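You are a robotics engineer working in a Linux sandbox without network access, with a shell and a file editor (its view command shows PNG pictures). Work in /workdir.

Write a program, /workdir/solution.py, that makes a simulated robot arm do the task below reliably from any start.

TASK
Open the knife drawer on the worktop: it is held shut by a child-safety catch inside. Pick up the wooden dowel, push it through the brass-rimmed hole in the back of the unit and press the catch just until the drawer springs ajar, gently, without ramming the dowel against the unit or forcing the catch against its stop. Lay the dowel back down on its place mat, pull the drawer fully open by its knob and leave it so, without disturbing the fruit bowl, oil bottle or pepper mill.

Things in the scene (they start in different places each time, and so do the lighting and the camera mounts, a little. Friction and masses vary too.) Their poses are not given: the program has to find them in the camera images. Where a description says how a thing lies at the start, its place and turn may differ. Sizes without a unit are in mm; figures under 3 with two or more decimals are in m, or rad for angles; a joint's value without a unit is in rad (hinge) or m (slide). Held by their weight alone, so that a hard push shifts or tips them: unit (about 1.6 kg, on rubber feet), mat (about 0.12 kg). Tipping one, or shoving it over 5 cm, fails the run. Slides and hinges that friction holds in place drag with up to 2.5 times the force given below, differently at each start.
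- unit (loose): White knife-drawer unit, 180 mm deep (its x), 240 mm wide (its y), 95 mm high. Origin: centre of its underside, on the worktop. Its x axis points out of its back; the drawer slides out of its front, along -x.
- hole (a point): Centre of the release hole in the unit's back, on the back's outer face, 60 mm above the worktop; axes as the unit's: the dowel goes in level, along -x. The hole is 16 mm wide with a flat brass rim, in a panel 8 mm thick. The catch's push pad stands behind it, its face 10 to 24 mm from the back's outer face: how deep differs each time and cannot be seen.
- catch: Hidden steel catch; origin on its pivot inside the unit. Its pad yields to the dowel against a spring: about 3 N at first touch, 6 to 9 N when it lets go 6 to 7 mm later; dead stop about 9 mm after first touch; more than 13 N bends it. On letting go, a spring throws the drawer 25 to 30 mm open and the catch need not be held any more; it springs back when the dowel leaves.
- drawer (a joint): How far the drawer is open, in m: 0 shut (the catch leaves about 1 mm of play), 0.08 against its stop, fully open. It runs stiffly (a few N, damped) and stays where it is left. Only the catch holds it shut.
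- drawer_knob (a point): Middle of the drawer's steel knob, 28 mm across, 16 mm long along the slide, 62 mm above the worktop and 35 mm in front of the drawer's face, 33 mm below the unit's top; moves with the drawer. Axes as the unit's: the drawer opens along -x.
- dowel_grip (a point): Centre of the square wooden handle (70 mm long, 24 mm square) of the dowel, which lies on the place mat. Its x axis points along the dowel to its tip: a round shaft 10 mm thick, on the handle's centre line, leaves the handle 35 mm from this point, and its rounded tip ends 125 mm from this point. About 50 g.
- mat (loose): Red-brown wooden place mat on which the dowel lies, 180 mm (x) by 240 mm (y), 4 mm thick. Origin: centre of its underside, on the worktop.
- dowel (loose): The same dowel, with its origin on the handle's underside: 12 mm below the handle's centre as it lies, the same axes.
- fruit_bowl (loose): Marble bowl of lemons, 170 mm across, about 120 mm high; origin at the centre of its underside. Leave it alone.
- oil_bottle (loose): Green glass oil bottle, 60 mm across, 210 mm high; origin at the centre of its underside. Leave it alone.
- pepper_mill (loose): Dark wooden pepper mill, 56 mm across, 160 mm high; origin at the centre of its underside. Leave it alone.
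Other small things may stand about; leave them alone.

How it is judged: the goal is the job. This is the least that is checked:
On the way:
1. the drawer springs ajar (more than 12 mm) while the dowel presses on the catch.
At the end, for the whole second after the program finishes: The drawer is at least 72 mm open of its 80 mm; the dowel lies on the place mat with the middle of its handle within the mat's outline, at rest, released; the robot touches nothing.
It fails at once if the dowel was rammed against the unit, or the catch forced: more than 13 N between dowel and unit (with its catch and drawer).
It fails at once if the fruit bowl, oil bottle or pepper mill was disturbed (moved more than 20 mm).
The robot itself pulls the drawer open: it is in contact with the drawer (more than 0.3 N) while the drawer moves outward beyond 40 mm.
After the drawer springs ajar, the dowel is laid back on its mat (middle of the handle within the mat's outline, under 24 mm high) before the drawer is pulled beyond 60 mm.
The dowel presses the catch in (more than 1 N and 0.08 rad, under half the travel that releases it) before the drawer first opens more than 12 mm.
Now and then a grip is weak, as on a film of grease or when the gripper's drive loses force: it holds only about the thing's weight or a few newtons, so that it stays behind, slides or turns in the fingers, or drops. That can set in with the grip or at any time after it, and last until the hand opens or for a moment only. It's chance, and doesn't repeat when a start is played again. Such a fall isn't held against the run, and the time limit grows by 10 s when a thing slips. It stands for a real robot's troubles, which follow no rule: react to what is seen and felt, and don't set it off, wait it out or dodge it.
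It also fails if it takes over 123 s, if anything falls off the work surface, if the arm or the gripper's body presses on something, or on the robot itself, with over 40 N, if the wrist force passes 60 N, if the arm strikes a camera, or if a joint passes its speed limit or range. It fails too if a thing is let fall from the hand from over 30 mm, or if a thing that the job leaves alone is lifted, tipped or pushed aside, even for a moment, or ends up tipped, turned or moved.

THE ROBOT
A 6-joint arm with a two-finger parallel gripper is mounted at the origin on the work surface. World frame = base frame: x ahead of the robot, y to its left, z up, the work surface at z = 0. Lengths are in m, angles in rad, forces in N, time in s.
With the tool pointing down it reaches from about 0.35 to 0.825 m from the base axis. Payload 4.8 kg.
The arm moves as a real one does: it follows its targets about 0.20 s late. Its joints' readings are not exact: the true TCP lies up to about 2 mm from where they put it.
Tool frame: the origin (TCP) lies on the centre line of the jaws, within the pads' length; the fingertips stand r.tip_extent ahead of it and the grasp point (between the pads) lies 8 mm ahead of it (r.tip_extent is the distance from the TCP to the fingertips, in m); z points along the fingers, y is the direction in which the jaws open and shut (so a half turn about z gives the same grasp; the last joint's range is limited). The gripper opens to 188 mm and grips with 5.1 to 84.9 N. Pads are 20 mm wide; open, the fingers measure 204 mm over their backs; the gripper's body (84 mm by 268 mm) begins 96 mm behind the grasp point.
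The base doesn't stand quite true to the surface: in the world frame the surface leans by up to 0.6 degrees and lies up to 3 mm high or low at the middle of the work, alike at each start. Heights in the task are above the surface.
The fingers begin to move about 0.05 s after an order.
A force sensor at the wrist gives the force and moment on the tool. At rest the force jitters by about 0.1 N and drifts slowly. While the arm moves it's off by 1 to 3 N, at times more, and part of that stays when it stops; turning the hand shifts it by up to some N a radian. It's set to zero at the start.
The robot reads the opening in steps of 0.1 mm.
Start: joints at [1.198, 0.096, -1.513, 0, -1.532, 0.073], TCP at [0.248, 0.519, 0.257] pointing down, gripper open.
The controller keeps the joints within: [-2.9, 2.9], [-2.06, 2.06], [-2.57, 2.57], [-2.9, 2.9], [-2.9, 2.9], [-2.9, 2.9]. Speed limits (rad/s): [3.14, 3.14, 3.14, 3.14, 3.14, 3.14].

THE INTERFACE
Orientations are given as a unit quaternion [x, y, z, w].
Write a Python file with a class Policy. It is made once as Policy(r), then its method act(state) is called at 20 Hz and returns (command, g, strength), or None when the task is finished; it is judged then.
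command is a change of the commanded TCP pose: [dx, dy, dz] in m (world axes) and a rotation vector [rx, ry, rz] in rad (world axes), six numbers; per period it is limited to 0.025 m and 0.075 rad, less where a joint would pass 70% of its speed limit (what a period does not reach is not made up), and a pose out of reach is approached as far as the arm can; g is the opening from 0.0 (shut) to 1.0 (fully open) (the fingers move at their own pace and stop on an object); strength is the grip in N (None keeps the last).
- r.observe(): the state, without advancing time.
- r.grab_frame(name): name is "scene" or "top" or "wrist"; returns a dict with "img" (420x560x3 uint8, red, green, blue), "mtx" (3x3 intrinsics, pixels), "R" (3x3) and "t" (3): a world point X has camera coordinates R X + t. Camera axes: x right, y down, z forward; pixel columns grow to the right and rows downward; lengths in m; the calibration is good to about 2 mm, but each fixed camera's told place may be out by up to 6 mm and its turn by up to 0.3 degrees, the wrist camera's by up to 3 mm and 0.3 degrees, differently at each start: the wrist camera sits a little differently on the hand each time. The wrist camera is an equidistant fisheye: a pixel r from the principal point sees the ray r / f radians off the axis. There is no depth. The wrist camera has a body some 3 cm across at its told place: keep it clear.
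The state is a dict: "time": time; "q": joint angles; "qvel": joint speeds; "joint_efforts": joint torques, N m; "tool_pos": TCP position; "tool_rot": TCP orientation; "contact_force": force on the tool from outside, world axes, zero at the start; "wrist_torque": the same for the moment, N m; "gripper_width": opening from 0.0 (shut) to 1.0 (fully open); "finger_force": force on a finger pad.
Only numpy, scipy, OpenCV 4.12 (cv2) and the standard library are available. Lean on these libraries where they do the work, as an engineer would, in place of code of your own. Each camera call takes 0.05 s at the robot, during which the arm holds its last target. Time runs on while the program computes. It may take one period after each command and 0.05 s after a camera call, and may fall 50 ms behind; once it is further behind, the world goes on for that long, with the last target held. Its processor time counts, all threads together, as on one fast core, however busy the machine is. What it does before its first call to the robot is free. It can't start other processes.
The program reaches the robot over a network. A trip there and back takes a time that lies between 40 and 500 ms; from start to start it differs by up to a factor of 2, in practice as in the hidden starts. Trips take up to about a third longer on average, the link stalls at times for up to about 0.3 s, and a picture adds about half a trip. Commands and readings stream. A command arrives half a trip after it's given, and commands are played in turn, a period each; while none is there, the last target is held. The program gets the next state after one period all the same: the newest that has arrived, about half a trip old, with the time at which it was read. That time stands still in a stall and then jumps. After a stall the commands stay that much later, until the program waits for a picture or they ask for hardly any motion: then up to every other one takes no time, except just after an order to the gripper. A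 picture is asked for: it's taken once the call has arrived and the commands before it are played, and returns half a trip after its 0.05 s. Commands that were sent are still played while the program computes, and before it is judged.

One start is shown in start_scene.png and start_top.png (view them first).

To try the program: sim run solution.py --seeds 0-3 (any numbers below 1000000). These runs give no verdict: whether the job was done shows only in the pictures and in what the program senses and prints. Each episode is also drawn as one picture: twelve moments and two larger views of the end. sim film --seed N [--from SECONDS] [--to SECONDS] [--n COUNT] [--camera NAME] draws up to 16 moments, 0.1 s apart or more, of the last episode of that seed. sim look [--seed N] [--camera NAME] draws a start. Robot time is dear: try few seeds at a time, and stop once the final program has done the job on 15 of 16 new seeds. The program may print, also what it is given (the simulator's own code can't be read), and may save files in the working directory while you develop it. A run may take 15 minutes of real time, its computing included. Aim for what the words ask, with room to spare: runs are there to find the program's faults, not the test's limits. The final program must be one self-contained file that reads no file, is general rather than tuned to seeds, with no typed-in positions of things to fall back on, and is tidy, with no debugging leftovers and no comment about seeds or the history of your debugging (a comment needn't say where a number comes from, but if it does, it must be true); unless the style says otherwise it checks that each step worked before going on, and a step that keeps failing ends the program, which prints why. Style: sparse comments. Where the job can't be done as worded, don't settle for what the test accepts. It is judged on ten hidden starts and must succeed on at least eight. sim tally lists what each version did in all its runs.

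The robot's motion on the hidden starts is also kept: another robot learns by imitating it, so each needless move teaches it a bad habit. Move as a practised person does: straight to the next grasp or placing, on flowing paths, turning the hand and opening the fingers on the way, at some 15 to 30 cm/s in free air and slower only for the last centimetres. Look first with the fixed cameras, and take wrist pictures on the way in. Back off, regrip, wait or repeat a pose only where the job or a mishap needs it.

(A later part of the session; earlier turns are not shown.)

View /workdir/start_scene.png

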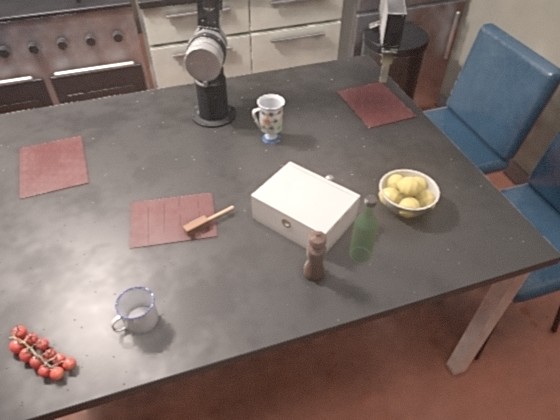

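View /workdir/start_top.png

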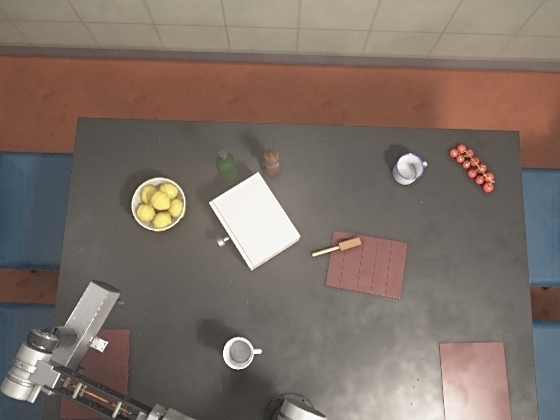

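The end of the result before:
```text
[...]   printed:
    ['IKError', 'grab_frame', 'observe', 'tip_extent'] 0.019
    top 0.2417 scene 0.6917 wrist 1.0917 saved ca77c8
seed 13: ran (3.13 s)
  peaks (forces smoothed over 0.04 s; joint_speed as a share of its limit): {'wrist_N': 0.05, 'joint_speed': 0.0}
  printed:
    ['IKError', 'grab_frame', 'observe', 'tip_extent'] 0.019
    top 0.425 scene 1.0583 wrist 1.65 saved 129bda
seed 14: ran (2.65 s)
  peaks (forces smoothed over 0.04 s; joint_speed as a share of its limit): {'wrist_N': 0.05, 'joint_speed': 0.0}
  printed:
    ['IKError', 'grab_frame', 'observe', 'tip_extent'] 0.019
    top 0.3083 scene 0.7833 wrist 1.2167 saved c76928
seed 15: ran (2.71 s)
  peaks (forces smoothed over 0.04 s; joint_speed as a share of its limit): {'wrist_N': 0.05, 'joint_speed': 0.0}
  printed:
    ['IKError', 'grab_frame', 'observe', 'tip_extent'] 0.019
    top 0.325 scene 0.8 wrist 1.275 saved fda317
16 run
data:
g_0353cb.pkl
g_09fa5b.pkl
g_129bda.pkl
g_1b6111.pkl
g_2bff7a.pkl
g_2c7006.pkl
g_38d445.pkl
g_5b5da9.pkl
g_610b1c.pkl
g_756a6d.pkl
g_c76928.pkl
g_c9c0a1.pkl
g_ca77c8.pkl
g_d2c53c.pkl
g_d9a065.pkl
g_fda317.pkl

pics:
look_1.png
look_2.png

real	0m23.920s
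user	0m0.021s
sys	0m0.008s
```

```bash
cd /workdir; i=0; for h in 2c7006 756a6d 0353cb 610b1c 1b6111 09fa5b 5b5da9 d9a065 d2c53c c9c0a1 38d445 2bff7a ca77c8 129bda c76928 fda317; do mv data/g_$h.pkl data/s$i.pkl; i=$((i+1)); done
cat > v.py <<'E'
import pickle,numpy as np,cv2
np.set_printoptions(precision=4,suppress=True,linewidth=150)
from scipy.spatial.transform import Rotation as Ro
D=[pickle.load(open(f'data/s{i}.pkl','rb')) for i in range(16)]
print(D[0]['st'])
for d in D[:4]:
  for n in ('top','scene','wrist'):
    f=d[n];print(n,f['mtx'].ravel(),-f['R'].T@f['t'],f['R'][2], list(f))
  Rt=Ro.from_quat(d['st']['tool_rot']).as_matrix();f=d['wrist']
  print(Rt, Rt.T@(-f['R'].T@f['t']-d['st']['tool_pos']), Rt.T@f['R'].T)
for n in ('top','scene'):
  cv2.imwrite(f'pics/m_{n}.png',np.vstack([np.hstack([D[i*4+j][n]['img'][:,:,::-1] for j in range(4)]) for i in range(4)]))
cv2.imwrite('pics/w.png',cv2.resize(D[0]['wrist']['img'][:,:,::-1],None,fx=2,fy=2))
E
python3 v.py
```

View /workdir/pics/m_top.png

View /workdir/pics/m_scene.png

View /workdir/pics/w.png

```text
{'time': 0.0, 'q': array([ 1.1971,  0.1013, -1.5133,  0.0047, -1.5281,  0.0733]), 'qvel': array([ 0.0006, -0.0003,  0.0002,  0.0001, -0.0007, -0.    ]), 'joint_efforts': array([  0.092 , -22.5783,  25.7581,  -1.312 ,  -0.0392,   0.0259]), 'tool_pos': array([0.2473, 0.5205, 0.2543]), 'tool_rot': array([ 0.8463,  0.5327, -0.0018, -0.0016]), 'contact_force': array([0., 0., 0.]), 'wrist_torque': array([-0.    , -0.0004,  0.0002]), 'finger_force': 0.0, 'gripper_width': 0.9997130102040817}
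top [530.4766   0.     274.6089   0.     530.4766 203.2425   0.       0.       1.    ] [0.3066 0.0364 1.6737] [ 0.2022  0.0019 -0.9793] ['img', 'mtx', 'R', 't']
scene [461.1713   0.     281.1651   0.     461.1713 213.4865   0.       0.       1.    ] [ 1.4141 -0.2554  1.0182] [-0.6187  0.2439 -0.7468] ['img', 'mtx', 'R', 't']
wrist [325.1923   0.     276.5643   0.     325.1923 206.5726   0.       0.       1.    ] [0.2593 0.5881 0.4376] [-0.0951 -0.1867 -0.9778] ['img', 'mtx', 'R', 't']
[[ 0.4324  0.9017 -0.0048]
 [ 0.9017 -0.4324  0.0007]
 [-0.0014 -0.0046 -1.    ]] [ 0.0659 -0.0193 -0.1833] [[-0.0007 -0.9781 -0.2081]
 [ 1.     -0.0006 -0.0005]
 [ 0.0004 -0.2081  0.9781]]
top [530.4766   0.     274.6089   0.     530.4766 203.2425   0.       0.       1.    ] [0.289  0.0469 1.6947] [ 0.2075  0.0059 -0.9782] ['img', 'mtx', 'R', 't']
scene [461.1713   0.     281.1651   0.     461.1713 213.4865   0.       0.       1.    ] [ 1.417  -0.2767  0.9798] [-0.6268  0.2704 -0.7308] ['img', 'mtx', 'R', 't']
wrist [325.1923   0.     276.5643   0.     325.1923 206.5726   0.       0.       1.    ] [0.2593 0.5881 0.4376] [-0.0951 -0.1867 -0.9778] ['img', 'mtx', 'R', 't']
[[ 0.4324  0.9017 -0.0048]
 [ 0.9017 -0.4324  0.0007]
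 [-0.0014 -0.0046 -1.    ]] [ 0.0659 -0.0193 -0.1833] [[-0.0007 -0.9781 -0.2081]
 [ 1.     -0.0006 -0.0005]
 [ 0.0004 -0.2081  0.9781]]
top [530.4766   0.     274.6089   0.     530.4766 203.2425   0.       0.       1.    ] [0.3004 0.0639 1.7001] [ 0.2056 -0.0132 -0.9785] ['img', 'mtx', 'R', 't']
scene [461.1713   0.     281.1651   0.     461.1713 213.4865   0.       0.       1.    ] [ 1.4335 -0.2492  1.0041] [-0.6257  0.2297 -0.7454] ['img', 'mtx', 'R', 't']
wrist [325.1923   0.     276.5643   0.     325.1923 206.5726   0.       0.       1.    ] [0.2593 0.5881 0.4376] [-0.0951 -0.1867 -0.9778] ['img', 'mtx', 'R', 't']
[[ 0.4324  0.9017 -0.0048]
 [ 0.9017 -0.4324  0.0007]
 [-0.0014 -0.0046 -1.    ]] [ 0.0659 -0.0192 -0.1833] [[-0.0007 -0.9781 -0.2081]
 [ 1.     -0.0006 -0.0005]
 [ 0.0004 -0.2081  0.9781]]
top [530.4766   0.     274.6089   0.     530.4766 203.2425   0.       0.       1.    ] [0.3135 0.0471 1.701 ] [ 0.1837  0.01   -0.9829] ['img', 'mtx', 'R', 't']
scene [461.1713   0.     281.1651   0.     461.1713 213.4865   0.       0.       1.    ] [ 1.4327 -0.2646  1.0053] [-0.6227  0.2389 -0.7451] ['img', 'mtx', 'R', 't']
wrist [325.1923   0.     276.5643   0.     325.1923 206.5726   0.       0.       1.    ] [0.2593 0.5881 0.4376] [-0.0951 -0.1867 -0.9778] ['img', 'mtx', 'R', 't']
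[[ 0.4324  0.9017 -0.0048]
 [ 0.9017 -0.4324  0.0007]
 [-0.0014 -0.0046 -1.    ]] [ 0.0659 -0.0193 -0.1833] [[-0.0007 -0.9781 -0.2081]
 [ 1.     -0.0006 -0.0005]
 [ 0.0004 -0.2081  0.9781]]
```

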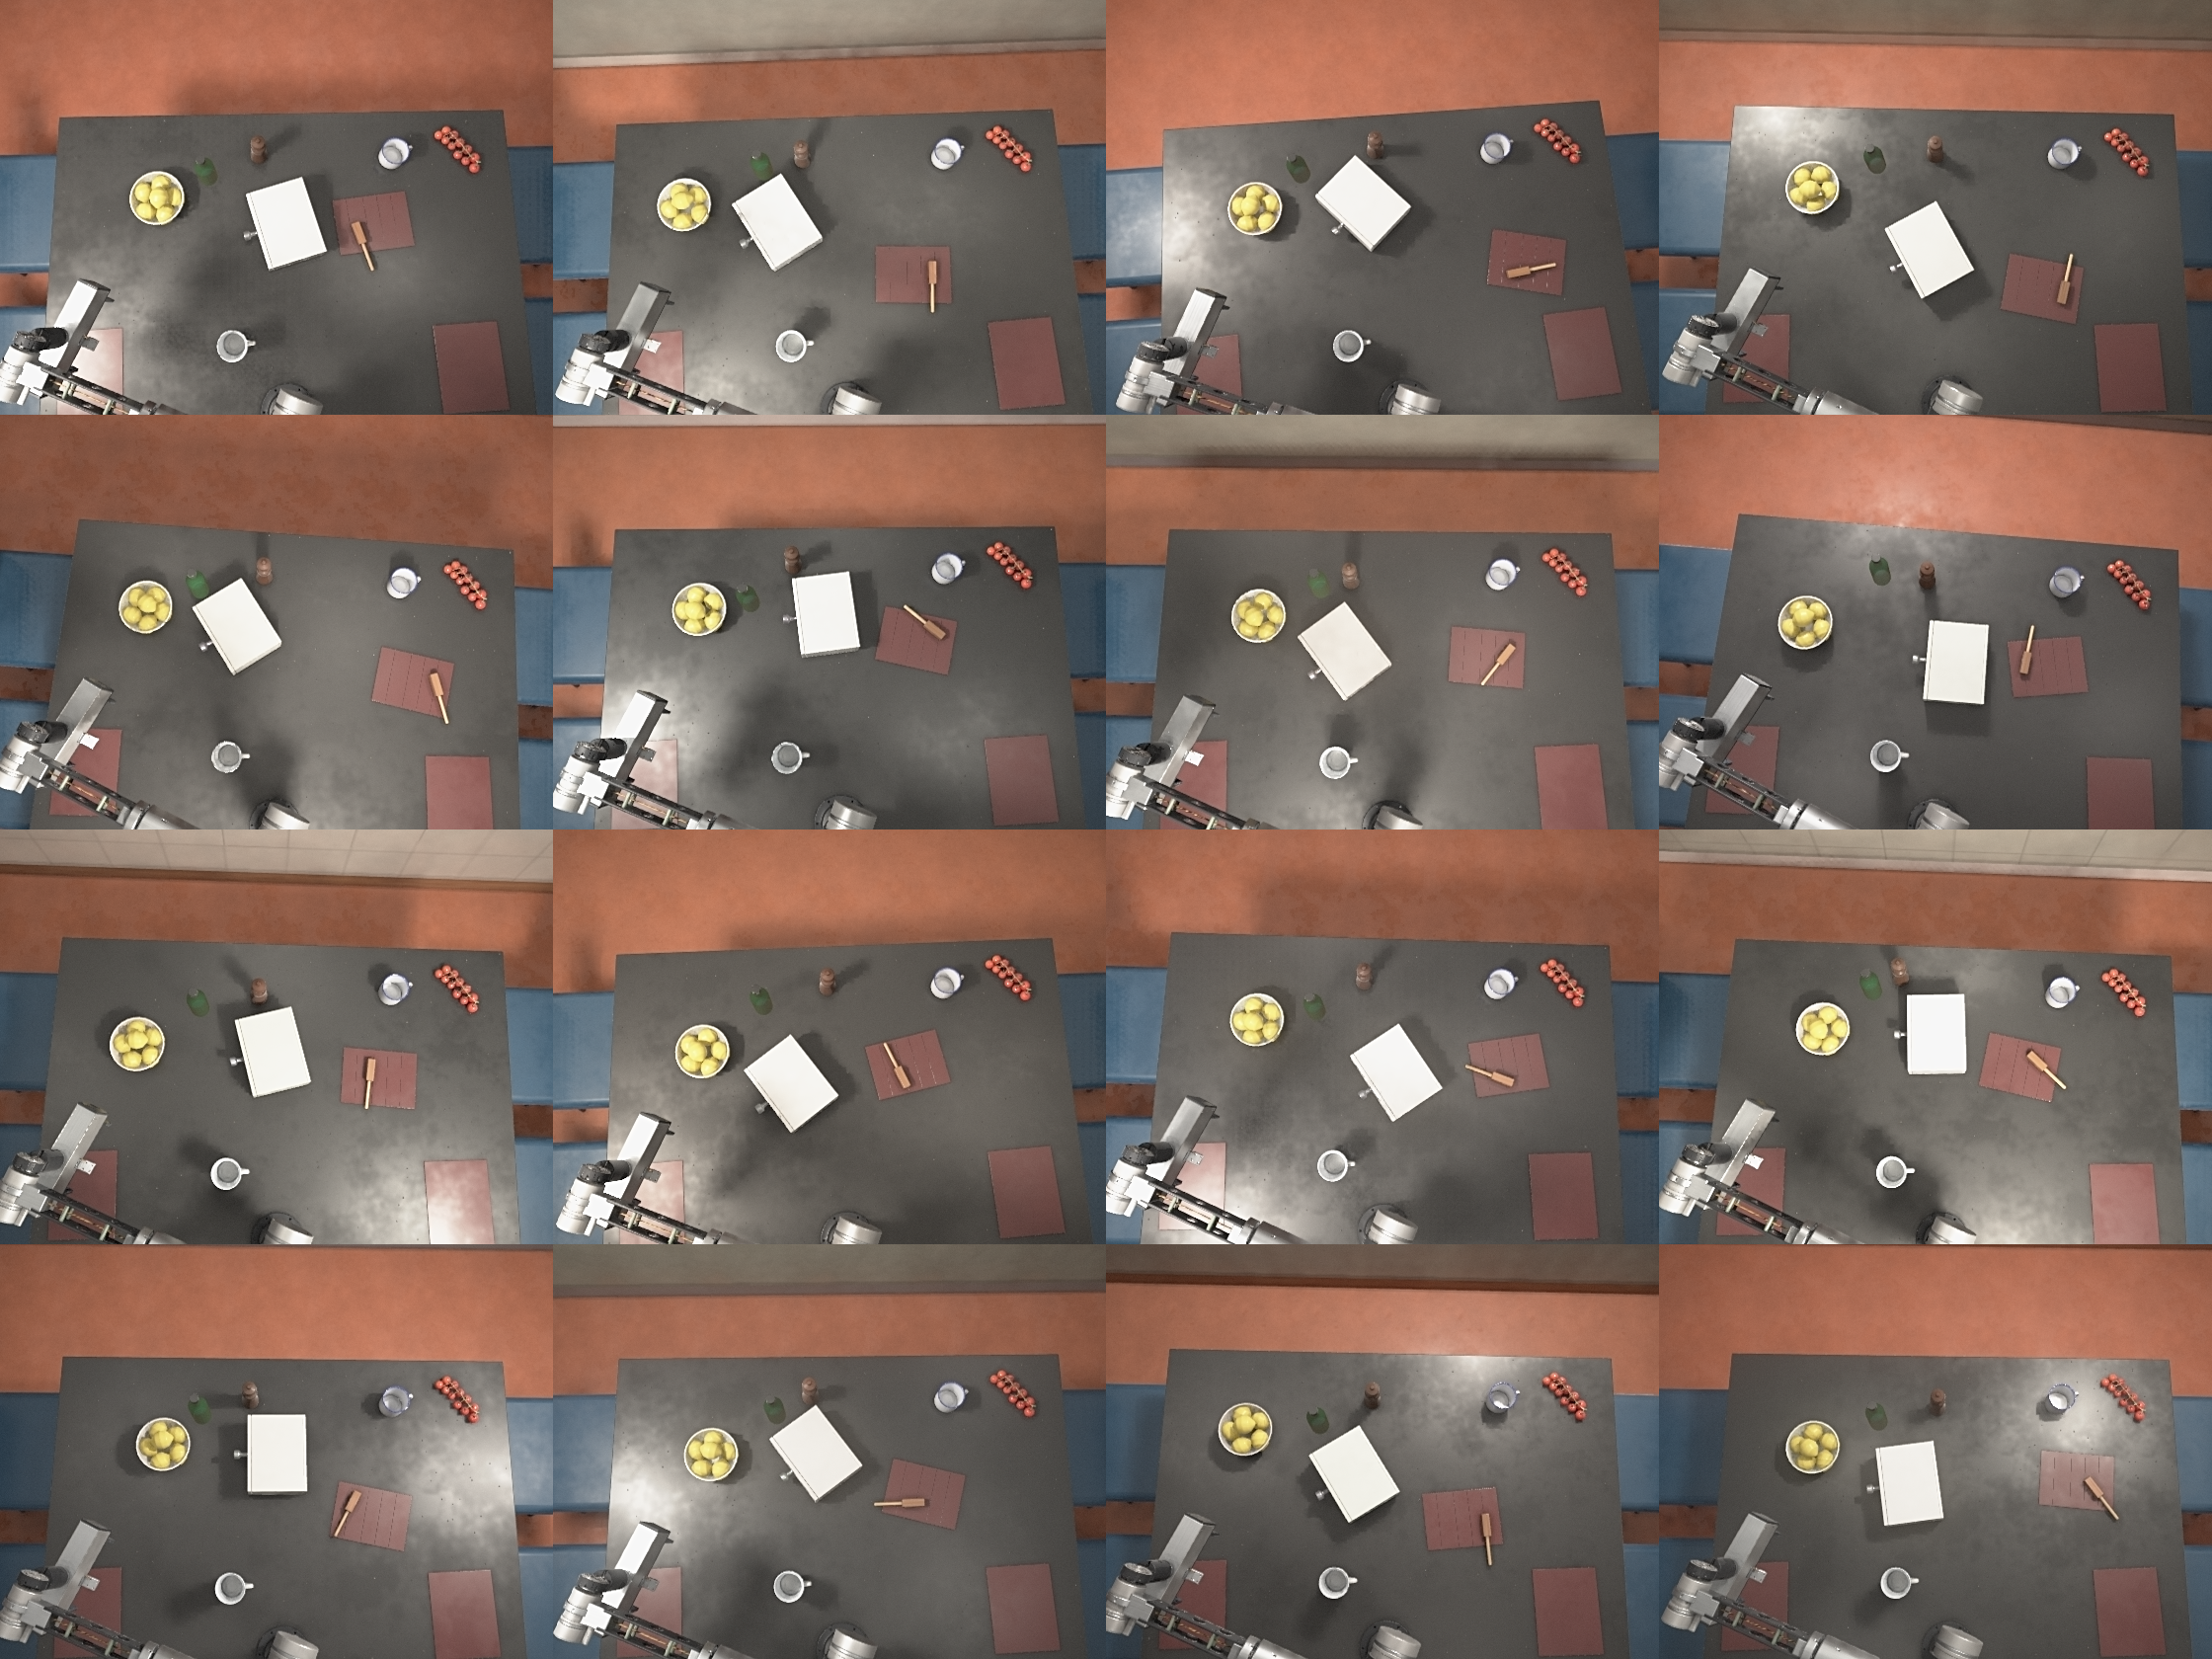

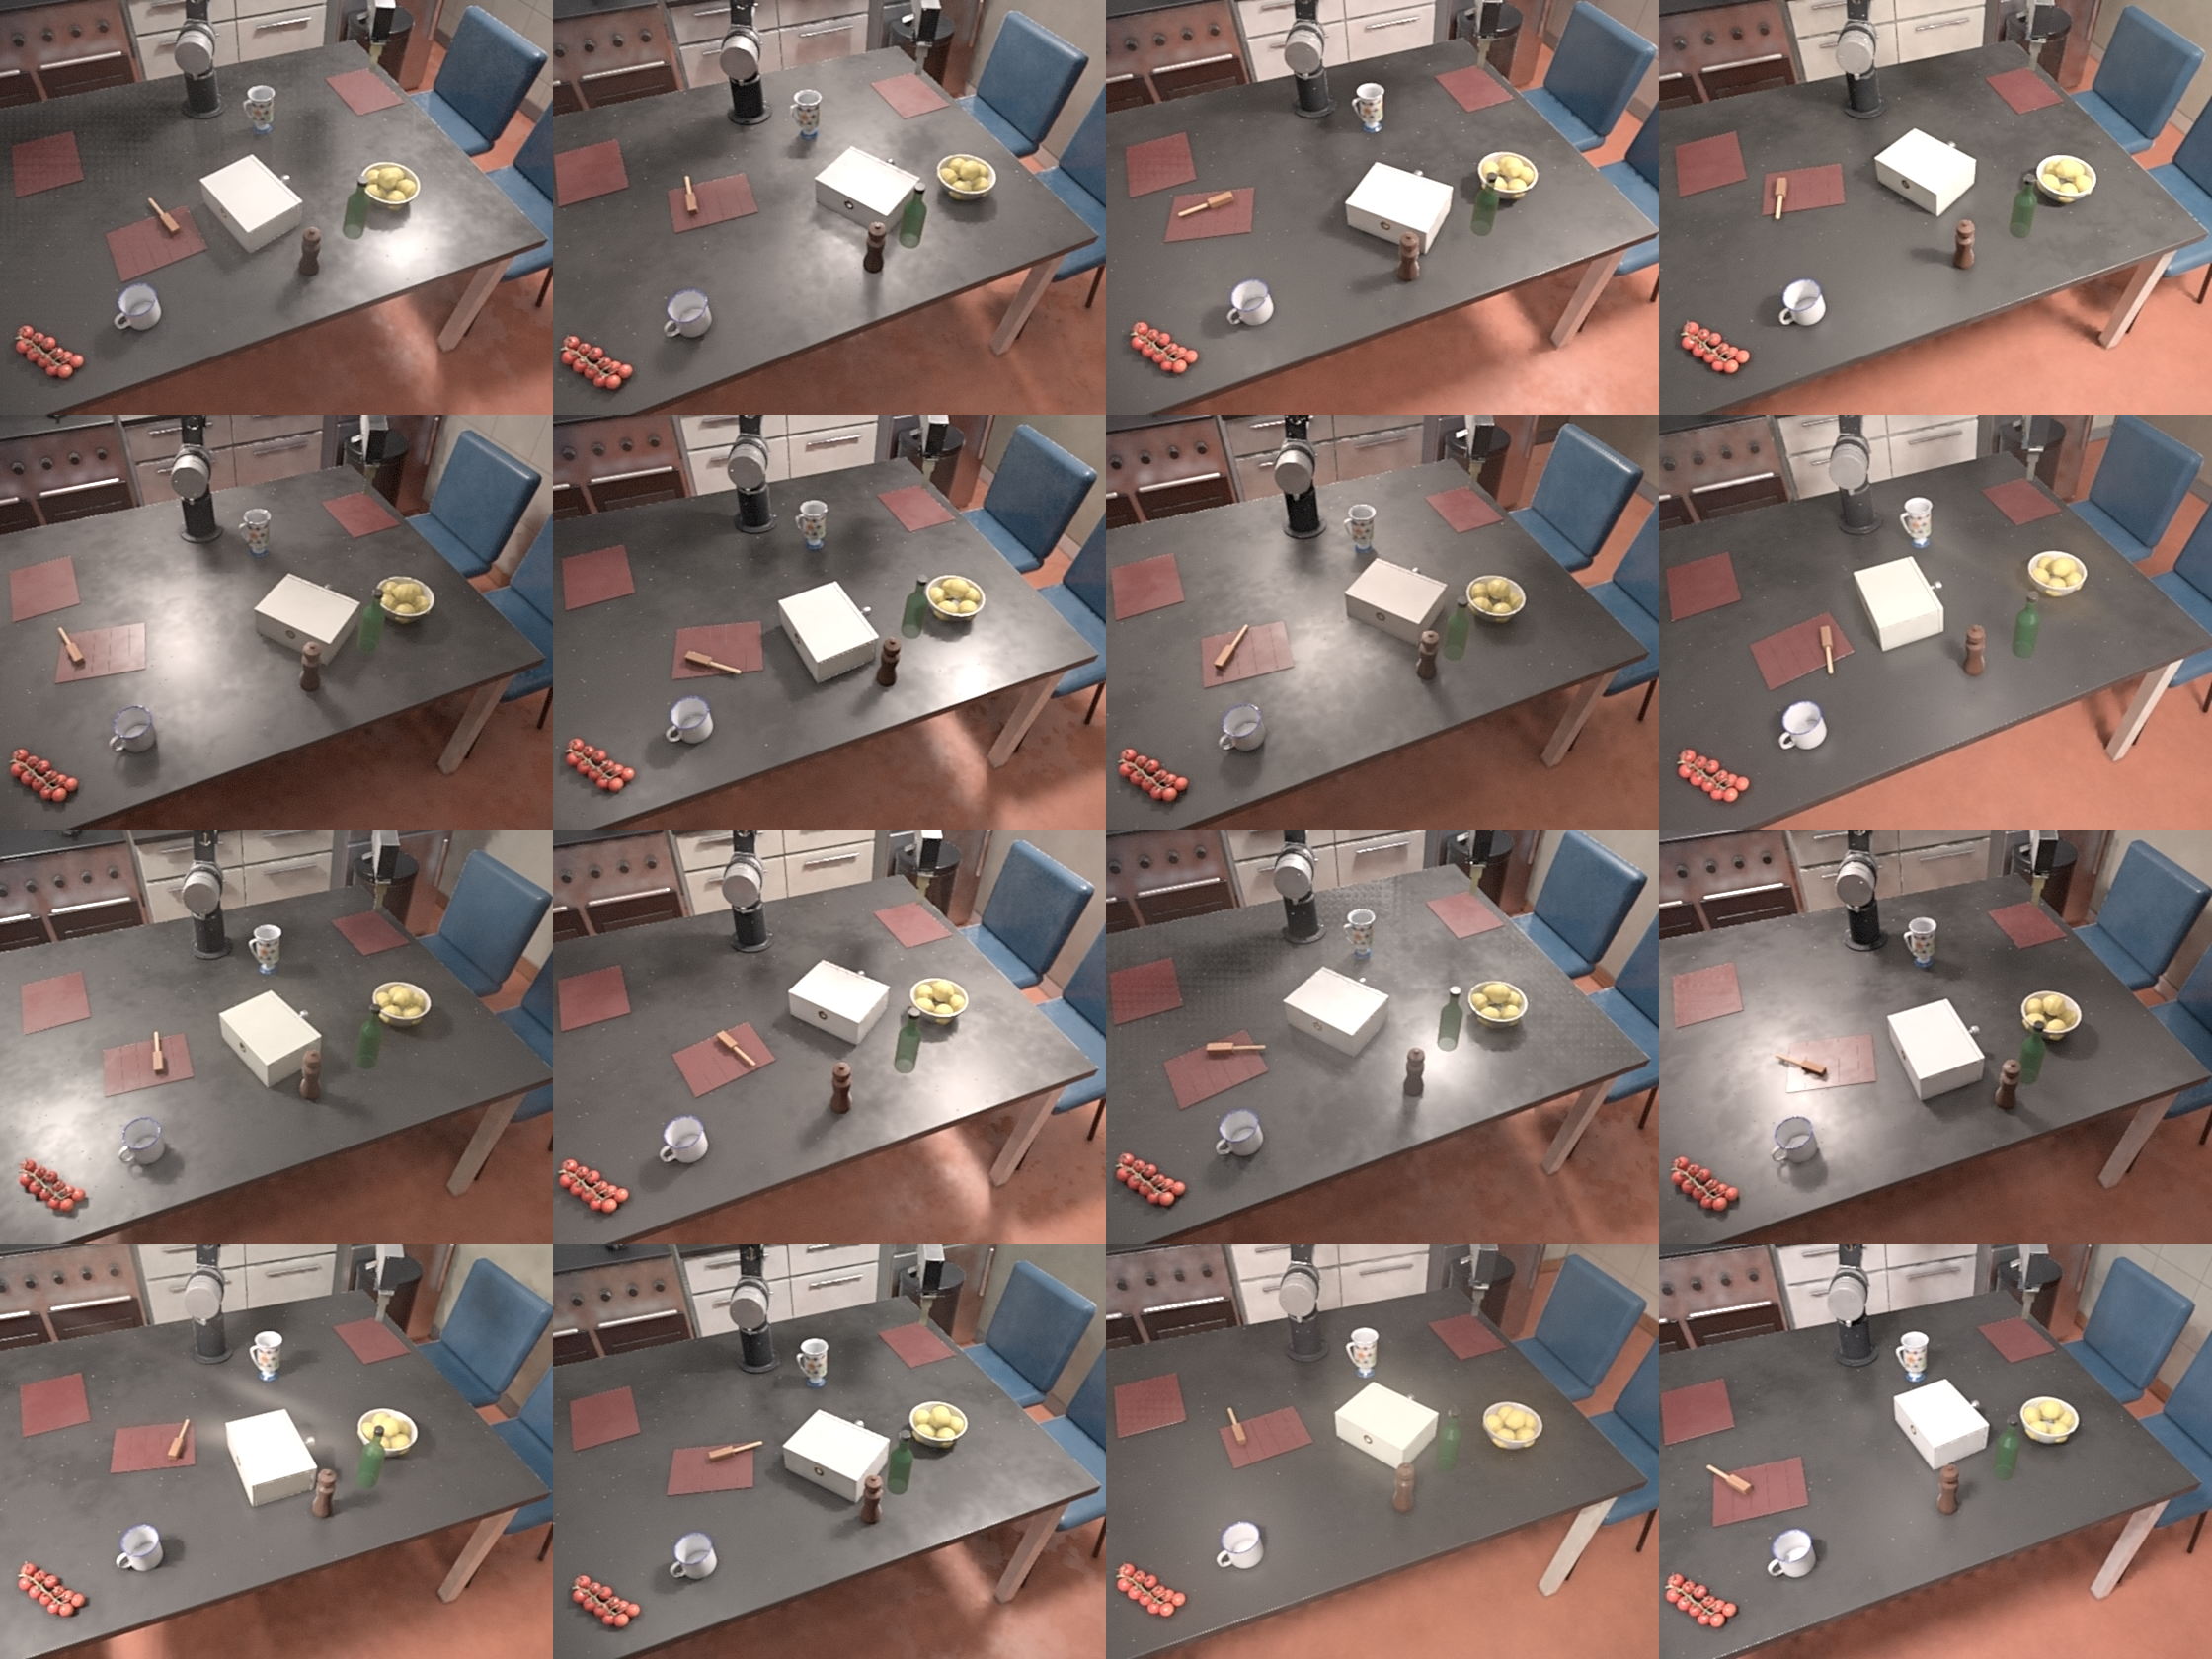

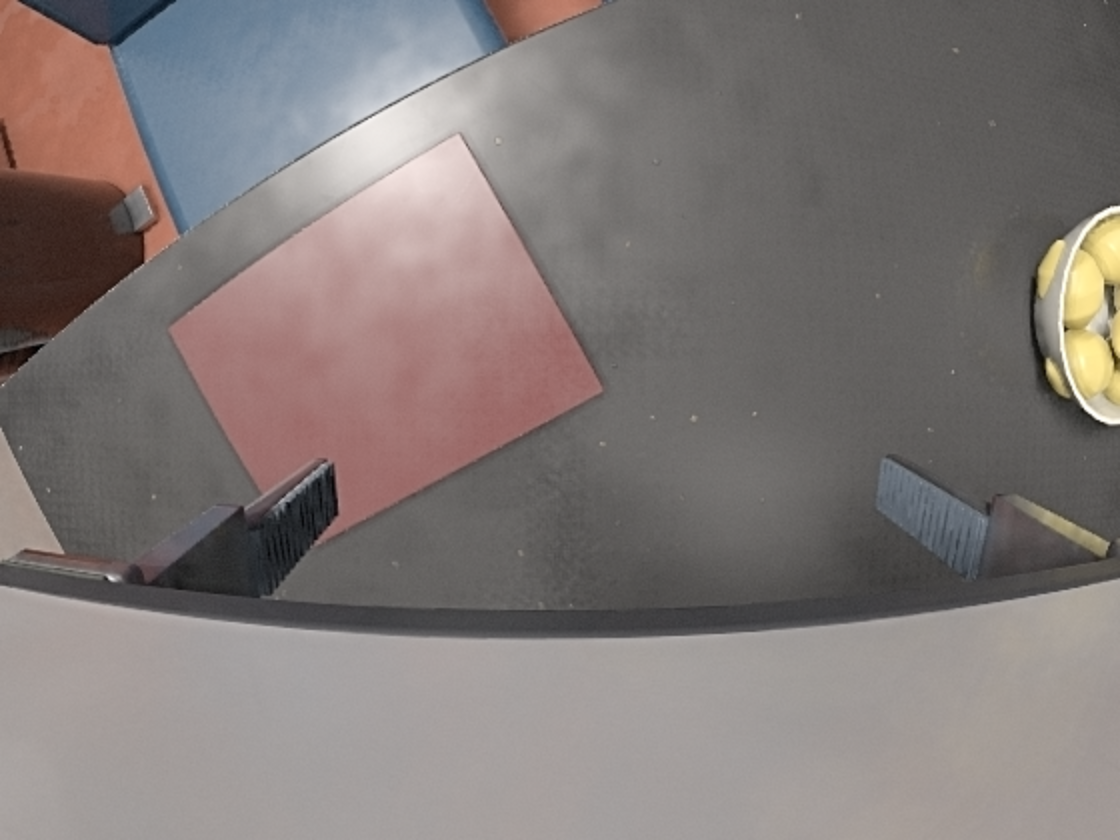

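```bash
cd /workdir; cat > v.py <<'E'
import pickle,numpy as np,cv2
D=[pickle.load(open(f'data/s{i}.pkl','rb')) for i in range(16)]
def rect(f,z,x0,x1,y0,y1,s):
    X,Y=np.meshgrid(np.arange(x1,x0,-s),np.arange(y1,y0,-s),indexing='ij')
    P=np.stack([X,Y,np.full_like(X,z)],-1)@f['R'].T+f['t'];p=P@f['mtx'].T;p=(p[...,:2]/p[...,2:]).astype('f4')
    return cv2.remap(f['img'],p,None,cv2.INTER_CUBIC)[:,:,::-1]
ims=[rect(D[i]['top'],0.095,0.3,0.95,-0.5,0.55,0.001) for i in (0,2,4,5,6,11)]
cv2.imwrite('pics/a.png',np.vstack([np.hstack(ims[i:i+2]) for i in (0,2,4)]))
ims=[cv2.resize(D[i]['scene']['img'][130:300,180:440,::-1],None,fx=4,fy=4,interpolation=cv2.INTER_CUBIC) for i in (0,2,4,5,6,13)]
cv2.imwrite('pics/b.png',np.vstack([np.hstack(ims[i:i+2]) for i in (0,2,4)]))
E
python3 v.py
```

View /workdir/pics/a.png

View /workdir/pics/b.png

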